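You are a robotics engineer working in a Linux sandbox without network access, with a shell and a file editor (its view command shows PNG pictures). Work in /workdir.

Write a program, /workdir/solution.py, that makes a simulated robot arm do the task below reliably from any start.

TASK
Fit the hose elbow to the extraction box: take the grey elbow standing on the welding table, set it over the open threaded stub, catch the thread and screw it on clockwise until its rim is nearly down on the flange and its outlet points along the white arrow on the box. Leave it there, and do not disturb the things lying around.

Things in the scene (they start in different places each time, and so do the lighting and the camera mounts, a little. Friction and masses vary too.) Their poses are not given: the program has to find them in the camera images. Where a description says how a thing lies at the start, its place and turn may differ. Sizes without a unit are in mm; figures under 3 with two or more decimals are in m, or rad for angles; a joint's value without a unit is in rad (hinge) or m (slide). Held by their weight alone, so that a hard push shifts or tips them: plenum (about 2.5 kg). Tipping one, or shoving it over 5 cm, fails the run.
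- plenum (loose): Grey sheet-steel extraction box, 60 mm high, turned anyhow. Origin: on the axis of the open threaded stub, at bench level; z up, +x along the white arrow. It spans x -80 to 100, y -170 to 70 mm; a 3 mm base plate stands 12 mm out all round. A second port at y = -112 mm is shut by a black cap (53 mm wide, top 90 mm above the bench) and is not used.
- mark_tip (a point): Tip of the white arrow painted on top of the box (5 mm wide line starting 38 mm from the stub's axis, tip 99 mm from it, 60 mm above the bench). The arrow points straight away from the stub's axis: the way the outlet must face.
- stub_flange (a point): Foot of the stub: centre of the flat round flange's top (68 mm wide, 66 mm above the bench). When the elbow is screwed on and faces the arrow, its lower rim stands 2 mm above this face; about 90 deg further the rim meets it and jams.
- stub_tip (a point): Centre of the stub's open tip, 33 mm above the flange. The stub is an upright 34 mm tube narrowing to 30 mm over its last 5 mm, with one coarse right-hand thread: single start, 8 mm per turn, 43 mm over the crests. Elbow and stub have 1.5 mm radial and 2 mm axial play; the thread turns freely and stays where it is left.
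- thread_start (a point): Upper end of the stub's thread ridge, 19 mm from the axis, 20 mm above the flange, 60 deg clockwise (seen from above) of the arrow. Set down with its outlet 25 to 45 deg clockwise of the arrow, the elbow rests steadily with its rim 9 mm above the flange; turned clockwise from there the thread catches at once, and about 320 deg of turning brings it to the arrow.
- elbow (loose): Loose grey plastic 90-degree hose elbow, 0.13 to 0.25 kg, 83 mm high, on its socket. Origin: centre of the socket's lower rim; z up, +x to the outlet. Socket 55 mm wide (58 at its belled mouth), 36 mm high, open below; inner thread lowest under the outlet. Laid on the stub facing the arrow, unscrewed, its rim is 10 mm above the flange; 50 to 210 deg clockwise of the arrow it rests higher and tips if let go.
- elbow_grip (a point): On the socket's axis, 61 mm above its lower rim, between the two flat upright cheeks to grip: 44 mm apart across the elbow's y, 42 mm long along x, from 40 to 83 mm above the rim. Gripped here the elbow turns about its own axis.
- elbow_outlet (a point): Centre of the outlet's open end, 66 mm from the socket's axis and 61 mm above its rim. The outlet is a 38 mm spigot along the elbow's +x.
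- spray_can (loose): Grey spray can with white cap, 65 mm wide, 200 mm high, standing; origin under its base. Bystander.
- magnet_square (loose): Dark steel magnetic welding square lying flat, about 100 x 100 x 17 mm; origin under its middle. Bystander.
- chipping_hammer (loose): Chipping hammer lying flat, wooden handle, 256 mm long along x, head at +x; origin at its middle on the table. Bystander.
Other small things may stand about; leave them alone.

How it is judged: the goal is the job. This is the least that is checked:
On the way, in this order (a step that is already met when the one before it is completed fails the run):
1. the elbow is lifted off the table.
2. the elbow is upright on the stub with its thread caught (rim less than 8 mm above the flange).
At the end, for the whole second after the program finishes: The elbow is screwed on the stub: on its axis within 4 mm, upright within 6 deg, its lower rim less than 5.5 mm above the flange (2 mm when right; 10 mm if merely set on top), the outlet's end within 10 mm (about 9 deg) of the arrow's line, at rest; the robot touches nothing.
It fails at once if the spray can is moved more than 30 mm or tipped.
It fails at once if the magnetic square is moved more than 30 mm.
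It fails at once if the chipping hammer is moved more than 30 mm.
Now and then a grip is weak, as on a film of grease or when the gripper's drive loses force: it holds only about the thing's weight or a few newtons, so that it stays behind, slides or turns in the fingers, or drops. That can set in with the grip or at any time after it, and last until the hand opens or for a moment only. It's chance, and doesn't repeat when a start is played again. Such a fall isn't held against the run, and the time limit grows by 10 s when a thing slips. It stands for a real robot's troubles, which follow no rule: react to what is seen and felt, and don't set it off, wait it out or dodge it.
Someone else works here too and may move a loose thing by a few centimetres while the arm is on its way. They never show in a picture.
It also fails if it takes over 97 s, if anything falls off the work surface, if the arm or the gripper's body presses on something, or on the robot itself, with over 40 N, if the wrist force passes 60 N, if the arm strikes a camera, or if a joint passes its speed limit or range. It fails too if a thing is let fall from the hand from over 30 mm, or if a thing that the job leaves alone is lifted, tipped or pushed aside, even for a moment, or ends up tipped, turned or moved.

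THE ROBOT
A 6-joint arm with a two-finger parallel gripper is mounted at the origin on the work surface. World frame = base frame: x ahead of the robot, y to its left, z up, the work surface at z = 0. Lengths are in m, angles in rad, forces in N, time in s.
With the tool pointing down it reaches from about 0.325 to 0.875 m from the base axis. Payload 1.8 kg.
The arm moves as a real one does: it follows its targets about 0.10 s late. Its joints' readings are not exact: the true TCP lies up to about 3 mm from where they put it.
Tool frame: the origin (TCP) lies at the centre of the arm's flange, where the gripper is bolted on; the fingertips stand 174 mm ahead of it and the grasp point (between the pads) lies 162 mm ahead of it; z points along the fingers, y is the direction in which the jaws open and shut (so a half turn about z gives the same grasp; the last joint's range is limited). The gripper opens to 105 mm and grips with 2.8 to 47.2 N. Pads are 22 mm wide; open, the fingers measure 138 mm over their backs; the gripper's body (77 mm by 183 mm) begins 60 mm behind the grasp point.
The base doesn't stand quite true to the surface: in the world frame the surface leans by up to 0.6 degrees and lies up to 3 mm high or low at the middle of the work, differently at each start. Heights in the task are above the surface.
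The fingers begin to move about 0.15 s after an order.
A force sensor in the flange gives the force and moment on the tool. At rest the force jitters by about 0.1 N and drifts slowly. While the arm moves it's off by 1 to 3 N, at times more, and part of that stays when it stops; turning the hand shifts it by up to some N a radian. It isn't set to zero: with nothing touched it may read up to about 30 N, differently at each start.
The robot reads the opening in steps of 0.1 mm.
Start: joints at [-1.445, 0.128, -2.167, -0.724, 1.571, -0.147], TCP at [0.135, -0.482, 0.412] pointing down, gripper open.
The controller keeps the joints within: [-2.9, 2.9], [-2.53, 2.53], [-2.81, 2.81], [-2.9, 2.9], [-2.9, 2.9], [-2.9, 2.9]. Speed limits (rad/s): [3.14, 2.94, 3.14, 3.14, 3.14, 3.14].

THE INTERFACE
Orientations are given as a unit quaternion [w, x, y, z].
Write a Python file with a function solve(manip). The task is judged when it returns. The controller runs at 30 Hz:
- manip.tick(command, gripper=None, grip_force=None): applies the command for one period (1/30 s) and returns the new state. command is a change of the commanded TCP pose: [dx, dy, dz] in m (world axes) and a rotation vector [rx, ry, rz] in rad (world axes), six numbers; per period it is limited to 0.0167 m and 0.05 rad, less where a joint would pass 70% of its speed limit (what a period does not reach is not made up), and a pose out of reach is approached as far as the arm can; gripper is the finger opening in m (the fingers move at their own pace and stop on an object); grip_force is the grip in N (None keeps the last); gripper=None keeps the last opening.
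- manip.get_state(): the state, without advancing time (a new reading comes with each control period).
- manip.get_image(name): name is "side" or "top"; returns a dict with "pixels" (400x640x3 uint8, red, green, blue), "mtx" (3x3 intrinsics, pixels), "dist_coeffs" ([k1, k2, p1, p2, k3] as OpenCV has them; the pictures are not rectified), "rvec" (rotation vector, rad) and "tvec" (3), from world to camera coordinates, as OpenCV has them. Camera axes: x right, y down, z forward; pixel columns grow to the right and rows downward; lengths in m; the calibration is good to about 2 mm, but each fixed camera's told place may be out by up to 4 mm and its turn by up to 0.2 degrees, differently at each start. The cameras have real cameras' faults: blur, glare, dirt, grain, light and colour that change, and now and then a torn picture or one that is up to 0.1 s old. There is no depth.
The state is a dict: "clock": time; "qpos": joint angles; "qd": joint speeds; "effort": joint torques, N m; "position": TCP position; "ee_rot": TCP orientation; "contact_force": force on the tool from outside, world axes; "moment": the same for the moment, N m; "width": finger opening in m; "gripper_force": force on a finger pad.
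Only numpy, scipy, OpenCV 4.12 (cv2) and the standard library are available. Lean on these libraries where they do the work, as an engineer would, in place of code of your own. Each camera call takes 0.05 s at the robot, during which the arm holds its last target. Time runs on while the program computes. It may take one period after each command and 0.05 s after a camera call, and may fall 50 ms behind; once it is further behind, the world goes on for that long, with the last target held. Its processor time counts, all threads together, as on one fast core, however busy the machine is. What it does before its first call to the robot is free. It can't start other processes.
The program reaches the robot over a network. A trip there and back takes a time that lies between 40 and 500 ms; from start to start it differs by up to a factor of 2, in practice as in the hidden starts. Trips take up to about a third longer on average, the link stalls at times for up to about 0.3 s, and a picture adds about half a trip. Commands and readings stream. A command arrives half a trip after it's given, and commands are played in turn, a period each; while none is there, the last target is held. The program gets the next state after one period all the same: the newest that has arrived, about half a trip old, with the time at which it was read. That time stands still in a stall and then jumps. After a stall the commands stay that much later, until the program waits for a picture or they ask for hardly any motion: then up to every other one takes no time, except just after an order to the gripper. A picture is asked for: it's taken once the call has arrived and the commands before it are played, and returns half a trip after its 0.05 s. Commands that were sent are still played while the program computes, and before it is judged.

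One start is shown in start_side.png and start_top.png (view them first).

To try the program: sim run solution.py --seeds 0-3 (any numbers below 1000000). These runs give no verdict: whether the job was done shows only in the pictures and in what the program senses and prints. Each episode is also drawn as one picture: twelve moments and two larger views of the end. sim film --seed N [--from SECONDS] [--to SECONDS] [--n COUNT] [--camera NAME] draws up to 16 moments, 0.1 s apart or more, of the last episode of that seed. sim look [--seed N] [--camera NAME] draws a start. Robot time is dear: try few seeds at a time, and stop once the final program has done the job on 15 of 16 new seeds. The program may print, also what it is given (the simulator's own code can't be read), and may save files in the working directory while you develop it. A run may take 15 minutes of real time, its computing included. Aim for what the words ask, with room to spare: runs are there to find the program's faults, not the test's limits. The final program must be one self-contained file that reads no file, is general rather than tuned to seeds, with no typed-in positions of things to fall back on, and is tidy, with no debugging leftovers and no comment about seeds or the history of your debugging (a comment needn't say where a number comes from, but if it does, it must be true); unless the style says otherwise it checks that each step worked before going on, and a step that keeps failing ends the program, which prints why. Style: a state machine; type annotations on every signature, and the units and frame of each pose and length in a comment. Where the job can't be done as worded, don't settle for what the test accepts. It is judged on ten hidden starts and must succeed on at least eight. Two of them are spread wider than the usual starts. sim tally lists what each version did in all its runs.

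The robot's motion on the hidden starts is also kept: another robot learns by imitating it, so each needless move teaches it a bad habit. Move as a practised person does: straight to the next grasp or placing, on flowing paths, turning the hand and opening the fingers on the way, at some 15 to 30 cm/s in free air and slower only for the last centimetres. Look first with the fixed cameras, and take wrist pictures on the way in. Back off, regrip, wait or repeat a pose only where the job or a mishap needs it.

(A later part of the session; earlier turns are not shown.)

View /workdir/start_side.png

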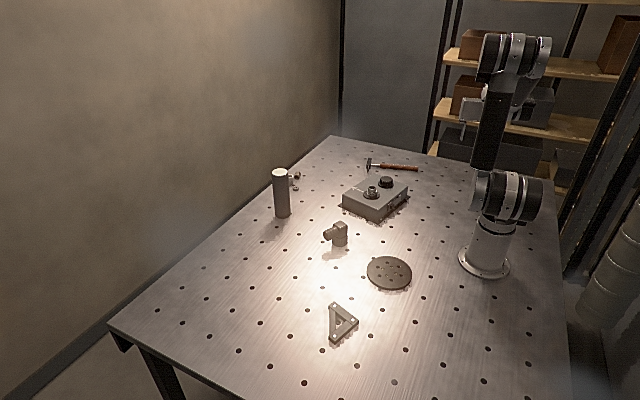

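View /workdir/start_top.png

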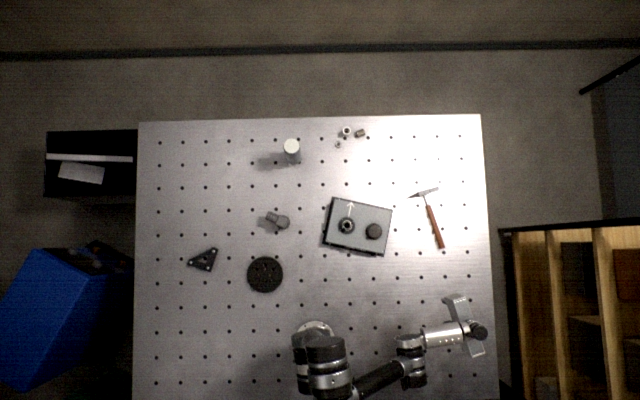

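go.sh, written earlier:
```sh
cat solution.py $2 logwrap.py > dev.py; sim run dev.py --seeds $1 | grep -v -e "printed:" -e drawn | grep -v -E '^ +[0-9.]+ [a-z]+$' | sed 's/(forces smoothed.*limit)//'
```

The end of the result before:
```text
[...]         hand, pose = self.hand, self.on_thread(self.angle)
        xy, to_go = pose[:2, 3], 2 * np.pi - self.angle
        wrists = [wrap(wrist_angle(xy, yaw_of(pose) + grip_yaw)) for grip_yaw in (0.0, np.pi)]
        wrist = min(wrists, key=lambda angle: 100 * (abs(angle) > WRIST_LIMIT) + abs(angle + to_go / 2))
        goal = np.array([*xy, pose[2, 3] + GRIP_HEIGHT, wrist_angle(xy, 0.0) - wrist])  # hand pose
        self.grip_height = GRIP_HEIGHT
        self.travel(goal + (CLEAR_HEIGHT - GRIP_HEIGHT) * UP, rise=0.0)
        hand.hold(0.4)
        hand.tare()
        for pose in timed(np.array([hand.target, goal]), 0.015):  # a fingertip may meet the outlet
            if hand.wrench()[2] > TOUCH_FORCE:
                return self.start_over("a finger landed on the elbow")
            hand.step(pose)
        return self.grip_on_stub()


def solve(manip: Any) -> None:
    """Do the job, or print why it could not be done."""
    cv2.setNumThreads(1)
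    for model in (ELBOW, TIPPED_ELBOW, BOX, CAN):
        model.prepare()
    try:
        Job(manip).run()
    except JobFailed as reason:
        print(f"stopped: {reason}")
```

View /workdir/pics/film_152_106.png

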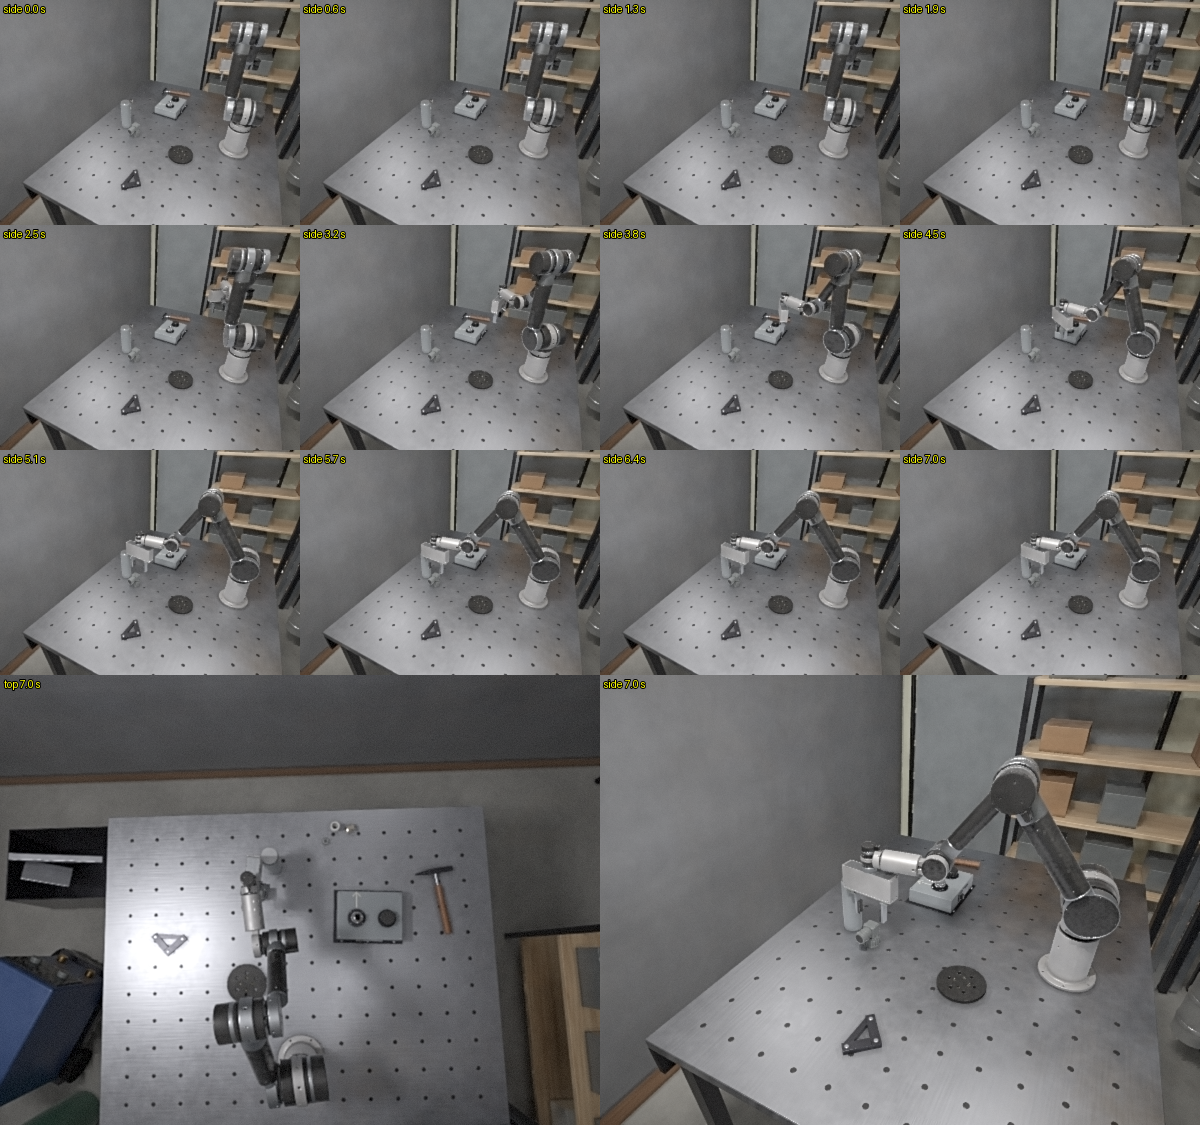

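```bash
cd /workdir; sed -n 318,780p solution.py
```

```bash
cd /workdir; cat go.sh t.sh logwrap.py inj.py ed.py show.py; ls logs | tail -3; sim tally | tail -15
```

```text
        return rays[..., :2] / rays[..., 2:]


def calibrate(images: dict[str, dict[str, Any]]) -> tuple[dict[str, Camera], Array]:
    """The cameras in the bench frame, and the bench-to-world transform (m)."""
    told = {name: extrinsic_of(image["rvec"], image["tvec"]) for name, image in images.items()}
    fitted = {name: register(image) for name, image in images.items()}
    guesses = [np.linalg.inv(told[name]) @ fit for name, fit in fitted.items() if fit is not None]
    bench = np.eye(4)
    if guesses:  # the holes fix x, y and heading; only lean and height rest on the told camera poses
        middle = np.append((WORK_LOW + WORK_HIGH) / 2, 0.0)  # m, bench
        lean = Rotation.from_matrix([guess[:3, :3] for guess in guesses]).mean().as_rotvec() * [1, 1, 0]
        height = np.clip(np.mean([transform(guess, middle)[2] for guess in guesses]), -0.003, 0.003)
        bench = nudged(pose_at(middle), np.array([0, 0, height, *lean])) @ pose_at(-middle)
    return {name: Camera(images[name], told[name] @ bench if fit is None else fit)
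            for name, fit in fitted.items()}, bench


class View:
    """One picture as a field of edge directions (doubled angle), evened out for contrast."""

    def __init__(self, camera: Camera, pixels: Array) -> None:
        self.camera = camera
        grey = cv2.remap(log_grey(pixels), *camera.maps, cv2.INTER_CUBIC, borderMode=cv2.BORDER_REPLICATE)
        grey = cv2.GaussianBlur(grey, (0, 0), 0.5)
        gx, gy = cv2.Scharr(grey, -1, 1, 0) / 32, cv2.Scharr(grey, -1, 0, 1) / 32
        power = gx * gx + gy * gy
        grain = 3 * float(np.median(power[100::3, 150:500:3])) + 2e-5
        scale = 0.1 * power + 0.9 * cv2.GaussianBlur(power, (0, 0), 2.0) + grain
        self.field = cv2.merge([(gx * gx - gy * gy) / scale, 2 * gx * gy / scale])

    def outline(self, model: Model, pose: Array) -> tuple[Array, Array]:
        """A model's visible edge points (m, bench), and the weighted field each should meet."""
        rows = model.edges((self.camera.place - pose[:3, 3] - [0, 0, 0.05]) @ pose[:3, :3])
        points = transform(pose, rows[:, :3])
        ahead = points + 0.001 * rows[:, 3:] @ pose[:3, :3].T
        tx, ty = (self.camera.project(ahead) - self.camera.project(points)).T
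        length = np.hypot(tx, ty) + 1e-9
        wanted = np.column_stack([ty * ty - tx * tx, -2 * tx * ty]) / (length[:, None] * length.sum())
        return points, wanted.astype(np.float32)


@dataclass
class Fit:
    """A pose (bench) and how well the model's edges match there: near 0 on bare table."""
    pose: Array
    score: float


TABLE_STEPS = np.array([0.002 * SLIDE_X, 0.002 * SLIDE_Y, 0.04 * SPIN])  # m, m, rad


def refine(model: Model, pose: Array, views: Sequence[View], steps: Array = TABLE_STEPS,
           rounds: int = 4, reach: int = 2) -> Fit:
    """Best pose nearby, on ever finer grids of the given steps (m and rad, bench axes)."""
    grid = np.array(list(itertools.product(range(-reach, reach + 1), repeat=len(steps))), np.float32)
    fit = Fit(pose, 0.0)
    for _ in range(rounds):
        scores = np.zeros(len(grid))
        for view in views:
            points, wanted = view.outline(model, fit.pose)
            pixels = view.camera.project(points)
            moved = points + steps[:, None, :3] + np.cross(steps[:, None, 3:], points - fit.pose[:3, 3])
            flow = (view.camera.project(moved) - pixels).reshape(len(steps), -1).astype(np.float32)
            trials = (grid @ flow).reshape(len(grid), -1, 2) + pixels.astype(np.float32)
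            met = cv2.remap(view.field, trials, None, cv2.INTER_LINEAR)
            scores += met.reshape(len(grid), -1) @ wanted.ravel() / len(views)
        best = int(np.argmax(scores))
        fit, steps = Fit(nudged(fit.pose, grid[best] @ steps), float(scores[best])), steps / 2
    return fit


def search(model: Model, views: Sequence[View], low: Array, high: Array, yaws: Array,
           allowed: Callable[[Array], Array] | None = None, keep: int = 10) -> Fit:
    """Best pose standing on the bench between two corners (m, bench), starting from the given yaws.

    `allowed` says which places (m, bench) the origin may have.
    """
    cell, tile = 0.007, 50  # m between places; places along the side of a tile that shares one outline
    places = np.stack(np.meshgrid(np.arange(low[0], high[0], cell), np.arange(low[1], high[1], cell), 0.0,
                                  indexing="ij"), axis=-1)[:, :, 0]
    scores = np.zeros((len(yaws), *places.shape[:2]), np.float32)
    for view in views:
        soft = cv2.GaussianBlur(view.field, (0, 0), 0.9)
        for i, j in itertools.product(range(0, places.shape[0], tile), range(0, places.shape[1], tile)):
            block = places[i:i + tile, j:j + tile]
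            centre = block.mean(axis=(0, 1))
            shifts = ((block - centre).reshape(-1, 3) @ view.camera.projection[:, :3].T).astype(np.float32)
            for k, yaw in enumerate(yaws):
                points, wanted = view.outline(model, pose_at(centre, yaw))
                thin = max(1, len(points) // 50)
                rays = transform(view.camera.projection, points[::thin]).astype(np.float32)
                u, v, w = (shifts[:, n, None] + rays[:, n] for n in range(3))
                met = cv2.remap(soft, u / w, v / w, cv2.INTER_NEAREST).reshape(*block.shape[:2], -1)
                scores[k, i:i + tile, j:j + tile] += met @ (thin * wanted[::thin].ravel())
    if allowed is not None:
        scores[:, ~allowed(places)] = -1.0
    peaks = np.argwhere(scores == maximum_filter(scores, (1, 3, 3)))
    peaks = peaks[np.argsort(-scores[tuple(peaks.T)])[:keep]]
    fits = [refine(model, pose_at(places[i, j], yaws[k]), views, 1.5 * TABLE_STEPS, 2) for k, i, j in peaks]
    return refine(model, max(fits, key=lambda fit: fit.score).pose, views)


def all_round(count: int) -> Array:
    """Evenly spaced yaws (rad) over a full turn."""
    return np.linspace(0, 2 * np.pi, count, endpoint=False)


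@dataclass
class Sighting:
    """A thing's pose (bench) from both cameras, and the side camera's own fit for later comparison."""
    model: Model
    pose: Array
    side: Fit

    def seen_again(self, view: View) -> Fit | None:
        """The side camera's fit in a new view, within some cm of the last; None if it is not there."""
        here = refine(self.model, self.side.pose, [view])
        if here.score > 0.85 * self.side.score and distance(here.pose, self.side.pose) < 0.003:
            return here
        xy = self.side.pose[:2, 3]
        found = search(self.model, [view], xy - 0.07, xy + 0.07,
                       yaw_of(self.side.pose) + np.radians([-24, -16, -8, 0, 8, 16, 24]), keep=6)
        found = max(here, found, key=lambda fit: fit.score)
        if abs(wrap(yaw_of(found.pose) - yaw_of(self.side.pose))) < np.radians(15):  # within one view's scatter
            found = refine(self.model, pose_at(found.pose[:3, 3], yaw_of(self.side.pose)), [view], TABLE_STEPS[:2])
        return found if found.score > 0.6 * self.side.score else None


# -------------------------------------------------------------------------------------- motion

def progress(duration: float, ramp: float) -> Array:
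    """Share of a move done after each period: smooth ramps (s) round a steady speed."""
    time = np.arange(0.5, np.ceil(duration / PERIOD)) * PERIOD
    speed = np.sin(np.pi / 2 * np.minimum(np.minimum(time, time[::-1]) / ramp, 1.0)) ** 2
    return np.cumsum(speed) / speed.sum()


def timed(path: Array, speed: float = SPEED, slowdown: float = 1.0) -> Array:
    """Hand poses, one per period, along a path of hand poses: within a speed (m/s), then slowed down."""
    steps = np.diff(path, axis=0)
    times = np.max([np.linalg.norm(steps[:, :3], axis=1) / speed, np.abs(steps[:, 2]) / CLIMB_SPEED,
                    np.abs(steps[:, 3]) / TURN_SPEED], axis=0) * slowdown
    times = np.append(0.0, np.cumsum(times + 1e-6))
    ramp = min(0.45, 0.2 + times[-1])  # s
    at = times[-1] * progress(max(times[-1], ramp) + ramp, ramp)
    return np.column_stack([np.interp(at, times, column) for column in path.T])


def drop_in(start: Array, goal: Array) -> Array:
    """Path between two hand poses that shifts and turns early and ends straight down."""
    s = np.linspace(0, 1, 41)[:, None]
    early = np.sin(np.pi / 2 * np.minimum(s / 0.3, 1.0))
    return start + (goal - start) * np.hstack([early, early, s, early])


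def hand_clearance(path: Array, points: Array, model: Model, pose: Array) -> Array:
    """Gap (m) at each hand pose between points carried by the hand and a thing at a pose (bench)."""
    c, s = np.cos(path[:, 3:]), np.sin(path[:, 3:])
    x, y, z = points.T
    placed = np.stack([c * x - s * y, s * x + c * y, z + 0 * c], axis=-1) + path[:, None, :3]
    return model.clearance(pose, placed).min(axis=1)


def plan(start: Array, goal: Array, rise: float, points: Array,
         obstacles: Sequence[tuple[Model, Array, float]]) -> Array:
    """The least bowed of a family of arcs between two hand poses that keeps clear of things.

    The arc leaves straight up if `rise` (m) is positive. Obstacles are (model, pose, margin in m).
    """
    s = np.linspace(0, 1, 41)[:, None]
    blend = np.hstack([(1 - s) ** 3, 3 * s * (1 - s) ** 2, 3 * s * s * (1 - s), s ** 3])
    chord = goal - start
    sideways = np.array([-chord[1], chord[0], 0, 0]) / max(np.hypot(chord[0], chord[1]), 0.01)
    best, least = start[None], np.inf
    options = sorted(itertools.product((0, -0.06, 0.06, -0.14, 0.14), (0, 0.04, 0.10, 0.20)),
                     key=lambda option: np.hypot(*option))
    for bow, lift in options:  # m sideways and m up
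        first = start + (rise + lift) * UP if rise > 0 else start + chord / 3 + bow * sideways + lift * UP
        second = goal - chord * [0.3, 0.3, 0, 0.15] + bow * sideways + (0.03 + lift) * UP
        path = blend @ np.array([start, first, second, goal])
        cost = np.maximum(NEAREST_REACH - np.hypot(path[:, 0], path[:, 1]), 0).sum()
        for model, pose, margin in obstacles:
            gaps = hand_clearance(path, points, model, pose)
            cost += (np.maximum(min(margin, gaps[0], gaps[-1]) - 0.002 - gaps, 0)).sum()
        if cost < least:
            best, least = path, cost
        if cost == 0:
            break
    return best


class Hand:
    """The robot, commanded and read in hand poses (m and rad, bench)."""

    def __init__(self, manip: Any, bench: Array) -> None:
        self.manip = manip
        self.bench = pose_at((0, 0, 0), -BASE_JOINT_ERROR) @ bench  # bench to world as the arm reads it (m)
        self.state = manip.get_state()
        self.readings = deque([np.zeros(6)], maxlen=8)  # force (N) and moment (N m), world axes
        self.zero = np.zeros(6)
        self.opening: float | None = None  # m
        self.lean, self.wanted_lean = 0.0, 0.0  # rad, of the tool's top towards its +x, about the grasp point
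        self.slipped = False  # whether the pads' force has sagged since they last shut
        self.target = self.pose
        self.tcp = self.state["position"]  # m, world, as commanded
        self.rotation = Rotation.from_euler("xz", [np.pi, self.target[3]])  # world, as commanded

    @property
    def pose(self) -> Array:
        """The hand pose as last read."""
        joints = self.state["qpos"]
        tool_z = Rotation.from_quat(self.state["ee_rot"], scalar_first=True).apply([0, 0, 1])
        point = transform(np.linalg.inv(self.bench), self.state["position"] + TOOL_LENGTH * tool_z)
        return np.append(point, joints[0] - joints[5])

    def wrench(self, count: int = 2) -> Array:
        """Force (N) and moment about the TCP (N m) since the tare, world axes, over `count` readings."""
        return np.mean(list(self.readings)[-count:], axis=0) - self.zero

    @property
    def holding(self) -> bool:
        """Whether the pads are shut on something as wide as the elbow's cheeks."""
        return CHEEK_WIDTH - 0.003 < self.state["width"] < SOCKET_WIDTH - 0.001

    @property
    def skew(self) -> float:
        """Size of the angle (rad) between the shut pads and the cheeks, from the extra opening."""
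        angles = np.radians(np.arange(25))
        openings = CHEEK_WIDTH / np.cos(angles) + PAD_WIDTH * np.tan(angles)  # m
        return float(np.interp(self.state["width"], openings, angles))

    @property
    def outside(self) -> Array:
        """Points on the gripper at the wanted lean (m, from the grasp point, upright hand axes)."""
        return Rotation.from_euler("y", self.wanted_lean).apply(HAND_POINTS)

    def tare(self) -> None:
        """Take the latest readings as no load."""
        self.zero = np.mean(self.readings, axis=0)

    def step(self, target: Array) -> None:
        """Command a hand pose for one period; the lean moves towards the wanted one meanwhile."""
        self.lean = np.clip(self.wanted_lean, self.lean - LEAN_SPEED * PERIOD, self.lean + LEAN_SPEED * PERIOD)
        rotation = (Rotation.from_matrix(self.bench[:3, :3])
                    * Rotation.from_euler("xyz", [np.pi, self.lean, target[3]]))
        tcp = transform(self.bench, target[:3]) - rotation.apply([0, 0, TOOL_LENGTH])
        command = np.append(tcp - self.tcp, (rotation * self.rotation.inv()).as_rotvec())
        self.state = self.manip.tick(command, gripper=self.opening, grip_force=GRIP_FORCE)
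        self.target, self.tcp, self.rotation = target, tcp, rotation
        self.slipped |= self.state["gripper_force"] < 0.65 * GRIP_FORCE
        self.readings.append(np.append(self.state["contact_force"], self.state["moment"]))

    def follow(self, poses: Array, loaded: bool = False) -> bool:
        """Play hand poses, one per period; if `loaded`, brake and return False once the load is gone."""
        for pose in poses:
            stride = pose - self.target
            if loaded and not self.holding:
                for share in np.linspace(0.9, 0.0, 8):
                    self.step(self.target + share * stride)
                return False
            self.step(pose)
        while self.lean != self.wanted_lean:
            self.step(self.target)
        return True

    def move(self, goal: Array, speed: float = SPEED) -> None:
        """Go straight to a hand pose at up to a speed (m/s)."""
        self.follow(timed(np.array([self.target, goal]), speed))

    def hold(self, duration: float, until: Callable[[], bool] = lambda: False) -> bool:
        """Stay put for at most a duration (s); True as soon as the condition is met."""
        for _ in range(round(duration / PERIOD)):
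            self.step(self.target)
            if until():
                return True
        return False

    def catch_up(self) -> None:
        """With the arm at rest, make up any part of past commands that the controller cut short."""

        def shortfall() -> Array:
            """Commanded minus read TCP pose (m and rad, world axes)."""
            state = self.manip.get_state()
            read = Rotation.from_quat(state["ee_rot"], scalar_first=True)
            return np.append(self.tcp - state["position"], (self.rotation * read.inv()).as_rotvec())

        def small(position: float) -> bool:
            """Whether the shortfall is under `position` (m) and a degree."""
            return np.linalg.norm(shortfall()[:3]) < position and np.linalg.norm(shortfall()[3:]) < np.radians(1)

        if small(0.008) or self.hold(0.8, lambda: small(0.004)):  # the reading may date from before the stop
            return
        for command in np.outer(np.diff(progress(0.6, 0.3), prepend=0.0), shortfall()):
            self.manip.tick(command, gripper=self.opening, grip_force=GRIP_FORCE)
        self.hold(0.5)

    def press_down(self, expected: float, slow_from: float, tare: bool) -> bool:
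        """Lower the held elbow until it meets resistance; False if there is none or it is lost.

        Both heights are of the grasp point (m, bench); it gives up 6 mm below `expected`.
        """
        speed = 0.0  # m/s
        for count in itertools.count():
            if tare and count < 10:  # the first readings are still from free air
                self.tare()
            if not self.holding or self.wrench()[2] > TOUCH_FORCE:
                break
            z = self.target[2]
            if z < expected - 0.006:
                return self.hold(0.6, lambda: self.wrench()[2] > TOUCH_FORCE)
            wanted = np.interp(z, [expected, expected + 0.004, slow_from, slow_from + 0.008],
                               [0.005, 0.012, 0.012, 0.035])
            if z < slow_from - 0.003 and self.pose[2] - z > 0.008:  # the readings are falling behind
                wanted = 0.0015
            speed = min(wanted, speed + 0.15 * PERIOD)
            self.step(self.target - speed * PERIOD * UP)
        return self.holding

    def shut(self) -> bool:
        """Shut the fingers; True if they meet the cheeks."""
        self.opening = 0.0
        self.hold(1.0, lambda: self.state["width"] > SOCKET_WIDTH)  # older readings may still be arriving
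        self.hold(1.5, lambda: self.state["gripper_force"] > 0.8 * GRIP_FORCE or self.state["width"] < 0.03)
        self.slipped = self.state["gripper_force"] < 0.65 * GRIP_FORCE
        return self.holding

    def grip(self) -> bool:
        """Grip the cheeks firmly and squarely; False if that fails.

        A weak grip is made again. Pads that wedge askew are opened and turned, one way, then the other.
        """
        sense = np.sign(wrist_angle(self.target, self.target[3]))  # first away from the wrist's limit
        retries = 0
        while self.shut():
            askew = self.skew > np.radians(2.5)
            if not (askew or self.slipped) or retries == 3:
                return not self.slipped and self.skew < np.radians(6)
            print("the pads are askew" if askew else "the grip is weak")
            wrist = wrist_angle(self.target, self.target[3])
            turn = np.clip(sense * self.skew, wrist - WRIST_LIMIT, wrist + WRIST_LIMIT)
            self.let_go()
            self.move(self.target + askew * turn * TURN)
            sense, retries = -sense, retries + 1
        return False

    def let_go(self) -> None:
        """Open the fingers, and give them time to leave the cheeks."""
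        if self.opening != OPENING:
            self.opening = OPENING
            self.hold(0.23)


# ------------------------------------------------------------------------------------- the job

class State(Enum):
    SURVEY = auto()
    REACH = auto()
    GRASP = auto()
    CARRY = auto()
    SEAT = auto()
    SCREW = auto()
    REGRIP = auto()
    INSPECT = auto()
    PUT_BACK = auto()
    RETAKE = auto()
    DONE = auto()


class Job:
    """The state machine: each handler does one step, checks it, and returns the next state."""

    def __init__(self, manip: Any) -> None:
        self.manip = manip
        images = {name: clear_picture(manip, name) for name in ("top", "side")}
        self.cameras, bench = calibrate(images)
        self.views = [View(self.cameras[name], image["pixels"]) for name, image in images.items()]
        self.first_views = self.views  # these show the stub bare
        self.hand = Hand(manip, bench)
        self.setbacks: Counter[str] = Counter()
        self.box: Sighting
        self.elbow: Sighting
        self.can: Array  # pose, bench
        self.first_scores: Array | None = None  # of the elbow when first seen: both cameras, side camera
        self.picked_at: Array  # hand pose
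        self.grip_yaw = 0.0  # rad, hand's yaw minus the elbow's
        self.grip_height = GRIP_HEIGHT  # m, grasp point above the rim
        self.angle = START_ANGLE  # screw angle

    def run(self) -> None:
        """Step through the states until the job is done; raises JobFailed otherwise."""
        handlers: dict[State, Callable[[], State]] = {
            State.SURVEY: self.survey, State.REACH: self.reach, State.GRASP: self.grasp,
            State.CARRY: self.carry, State.SEAT: self.seat, State.SCREW: self.screw,
            State.REGRIP: self.regrip, State.INSPECT: self.inspect,
            State.PUT_BACK: self.put_back, State.RETAKE: self.retake}
        state = State.SURVEY
        while state is not State.DONE:
            print(state.name.lower())
            state = handlers[state]()
        print(f"the elbow is screwed on, {np.degrees(abs(self.angle - 2 * np.pi)):.1f} deg off the arrow")

    # ---- helpers

    def setback(self, what: str) -> None:
        """Note that a step failed; end the job if it keeps failing."""
        self.setbacks[what] += 1
        if self.setbacks[what] > 3:
            raise JobFailed(f"{what} ({self.setbacks[what]} times)")
        print(what)

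    def look(self, name: str) -> View:
        """A fresh picture from one camera."""
        return View(self.cameras[name], self.manip.get_image(name)["pixels"])

    def look_with_both(self) -> None:
        """Replace the latest pair of pictures."""
        self.views = [self.look("top"), self.look("side")]

    def travel(self, goal: Array, rise: float, loaded: bool = False) -> bool:
        """Arc to a hand pose, clear of the can and the box; False if the load is lost on the way."""
        points = np.vstack([self.hand.outside, LOAD_POINTS]) if loaded else self.hand.outside
        obstacles = [(CAN, self.can, 0.04), (BOX, self.box.pose, 0.025)]
        path = plan(self.hand.target, goal, rise, points, obstacles)
        leaning = self.hand.lean or self.hand.wanted_lean
        return self.hand.follow(timed(path, slowdown=1.8 if leaning else 1.0), loaded)

    def withdraw(self) -> None:
        """Open the hand, swing it up and aside, and take pictures of where it was."""
        self.hand.let_go()
        self.hand.wanted_lean = 0.0
        x, y, z, yaw = self.hand.target
        aside = pose_at((0, 0, 0), -0.19 / np.hypot(x, y))  # 0.19 m clockwise round the base
        place = transform(aside, np.array([x, y, max(z + 0.04, 0.225)]))  # m, bench
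        self.travel(np.append(place, yaw + yaw_of(aside)), rise=0.10)
        self.look_with_both()

    def look_again(self, why: str) -> State:
        """Count a setback and survey anew without moving."""
        self.setback(why)
        self.look_with_both()
        return State.SURVEY

    def start_over(self, why: str) -> State:
        """Count a setback, get the hand out of the way and survey anew."""
        self.setback(why)
        self.withdraw()
        return State.SURVEY

    def set_down_wrist(self, grip_yaw: float) -> float:
        """Wrist angle (rad) for setting the elbow down; beyond the limit if another start angle must do."""
        wrist = wrist_angle(self.box.pose[:2, 3], yaw_of(self.box.pose) - START_ANGLE + grip_yaw)
        lowest = -WRIST_LIMIT - (LATEST_START - START_ANGLE)
        return (wrist - lowest) % (2 * np.pi) + lowest

    def grasp_pose(self, slack: float) -> Array:
        """Hand pose on the elbow's cheeks, the way round that needs the fewest regrips and least turning.

        The jaws may be askew by `slack` (rad) if the wrist cannot reach further. Sets the hand's lean too.
        """
        tipped = self.elbow.model is TIPPED_ELBOW
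        limit = WRIST_LIMIT - 0.3 if tipped else WRIST_LIMIT + slack  # rad; leaning also turns the wrist
        xy, now = self.elbow.pose[:2, 3], wrist_angle(self.hand.target, self.hand.target[3])
```

```text
cat solution.py $2 logwrap.py > dev.py; sim run dev.py --seeds $1 | grep -v -e "printed:" -e drawn | grep -v -E '^ +[0-9.]+ [a-z]+$' | sed 's/(forces smoothed.*limit)//'
t () 
{ 
    echo "=== $2";
    ( cat inj.py;
    echo "$2" ) > i_.py;
    bash go.sh $1 i_.py | grep -v -e 'DBG moved' -e '1 run'
}

import pickle as _pk, os as _os, traceback as _tb, time as _tm
_solve = solve
class _Log:
    def __init__(s,m): s.m=m; s.ticks=[]; s.ims=[]; s.notes=[]
    def tick(s,c,gripper=None,grip_force=None):
        st=s.m.tick(c,gripper=gripper,grip_force=grip_force); s.ticks.append((np.array(c,float),gripper,st)); return st
    def get_state(s): return s.m.get_state()
    def get_image(s,n):
        im=s.m.get_image(n); s.ims.append((n,im,len(s.ticks),s.m.get_state())); return im
def solve(manip):
    import builtins
    L=_Log(manip)
    def pr(*a):
        L.notes.append((len(L.ticks),' '.join(map(str,a)))); builtins.print('%.1f'%(L.ticks[-1][2]['clock'] if L.ticks else 0),*a)
    globals()['print']=pr
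    try: _solve(L)
    except Exception: builtins.print(_tb.format_exc())
    k=len(_os.listdir('logs'))
    while True:
        try: f=open('logs/r%03d.pkl'%k,'xb'); break
        except FileExistsError: k+=1
    builtins.print('log',k)
    _pk.dump(dict(ticks=L.ticks,ims=L.ims,notes=L.notes),f); f.close()

def _wrap(cls,name,f):
    o=getattr(cls,name); setattr(cls,name,lambda self,*a,**k:f(o,self,*a,**k))
_once=set()
def _first(k):
    r=k not in _once; _once.add(k); return r
def offset(dx,dy):
    def f(o,j):
        if _first('o'): j.box.pose=nudged(j.box.pose,np.array([dx,dy,0,0,0,0])/1e3)
        return o(j)
    _wrap(Job,'seat',f)
def skew(deg):
    def f(o,j):
        if _first('s'): j.elbow.pose=nudged(j.elbow.pose,SPIN*np.radians(deg))
        return o(j)
    _wrap(Job,'grasp',f)
def slack(state,at,n,w=.0446):
    c=dict(n=None)
    def f(o,j):
        if _first('k'): c['n']=0
        return o(j)
    _wrap(Job,state,f)
    def g(o,h,t):
        if c['n'] is not None: c['n']+=1
        if c['n'] and at<=c['n']<at+n and h.opening==0:
            h.opening=w; o(h,t); h.opening=0.0
        else: o(h,t)
    _wrap(Hand,'step',g)
def angle(deg):
    def f(o,j):
        if _first('a'): j.angle+=np.radians(deg)
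        return o(j)
    _wrap(Job,'regrip',f)
def weak(state):
    def f(o,j):
        if _first('w'):
            t=j.manip.tick; c=dict(on=True)
            def tick(cmd,gripper=None,grip_force=None):
                c['on']&=gripper==0
                return t(cmd,gripper=gripper,grip_force=2.8 if c['on'] else grip_force)
            j.manip.tick=tick
        return o(j)
    _wrap(Job,state,f)
def turned(deg):
    def f(o,j):
        if _first('t'): j.box.pose=nudged(j.box.pose,SPIN*np.radians(deg))
        return o(j)
    _wrap(Job,'seat',f)
def cut():
    def f(o,j):
        for _ in range(4): j.manip.tick([.002,-.002,0,.005,0,0])
        return o(j)
    _wrap(Job,'carry',f)
s=open('solution.py').read()
def rep(a,b):
    global s
    assert s.count(a)==1,(s.count(a),a)
    s=s.replace(a,b)
def between(a,b,new):
    global s
    i=s.index(a); j=s.index(b,i); s=s[:i]+new+s[j:]
def save(): open('solution.py','w').write(s)
from plot import *
import solution as S
def cams(d):
    return S.calibrate({d['ims'][k][0]:d['ims'][k][1] for k in (0,1)})
def patch(cam,pix,pt,r=45,Z=450,ov=()):
    p=cv2.remap(pix,*cam.maps,cv2.INTER_CUBIC)[:,:,::-1]; c=cam.project(np.array(pt)); s=Z/(2*r)
    o=cv2.warpAffine(p,np.array([[s,0,Z/2-s*c[0]],[0,s,Z/2-s*c[1]]]),(Z,Z),flags=cv2.INTER_CUBIC); o=cv2.normalize(o,None,0,255,cv2.NORM_MINMAX)
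    v=S.View(cam,pix)
    for m,pose in ov:
        for q in ((cam.project(v.outline(m,pose)[0])-c)*s+Z/2).round().astype(int).clip(0,Z-1): o[q[1],q[0]]=(0,0,255)
    return o
r084.pkl
r085.pkl
r086.pkl
versions 1-23: 116 runs
version 24, dev.py: 2 runs, on seeds 35-36; peak wrist force 7 N, highest fall 114 mm, largest shift of a thing to be left alone 0 mm
version 25, dev.py: 1 runs, on seeds 37; peak wrist force 20 N, highest fall 0 mm, largest shift of a thing to be left alone 0 mm
version 26, dev.py: 1 runs, on seeds 33; peak wrist force 36 N, highest fall 4 mm, largest shift of a thing to be left alone 0 mm
version 27, dev.py: 1 runs, on seeds 38; peak wrist force 18 N, highest fall 0 mm, largest shift of a thing to be left alone 0 mm
version 28, dev.py: 1 runs, on seeds 35; peak wrist force 5 N, highest fall 0 mm, largest shift of a thing to be left alone 0 mm
version 29, dev.py: 8 runs, on seeds 0-7; peak wrist force 3 N, highest fall 0 mm, largest shift of a thing to be left alone 0 mm
version 30, dev.py: 1 runs, on seeds 35; peak wrist force 53 N, highest fall 0 mm, largest shift of a thing to be left alone 0 mm
version 31, dev.py: 1 runs, on seeds 27; peak wrist force 4 N, highest fall 31 mm, largest shift of a thing to be left alone 0 mm
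version 32, dev.py: 2 runs, on seeds 35; peak wrist force 14 N, highest fall 0 mm, largest shift of a thing to be left alone 0 mm
version 33, dev.py: 1 runs, on seeds 39; peak wrist force 15 N, highest fall 0 mm, largest shift of a thing to be left alone 0 mm
version 34, dev.py: 1 runs, on seeds 40; peak wrist force 6 N, highest fall 5 mm, largest shift of a thing to be left alone 0 mm
version 35, solution.py as it stands: 16 runs, on seeds 100-115; peak wrist force 24 N, highest fall 0 mm, largest shift of a thing to be left alone 0 mm
```

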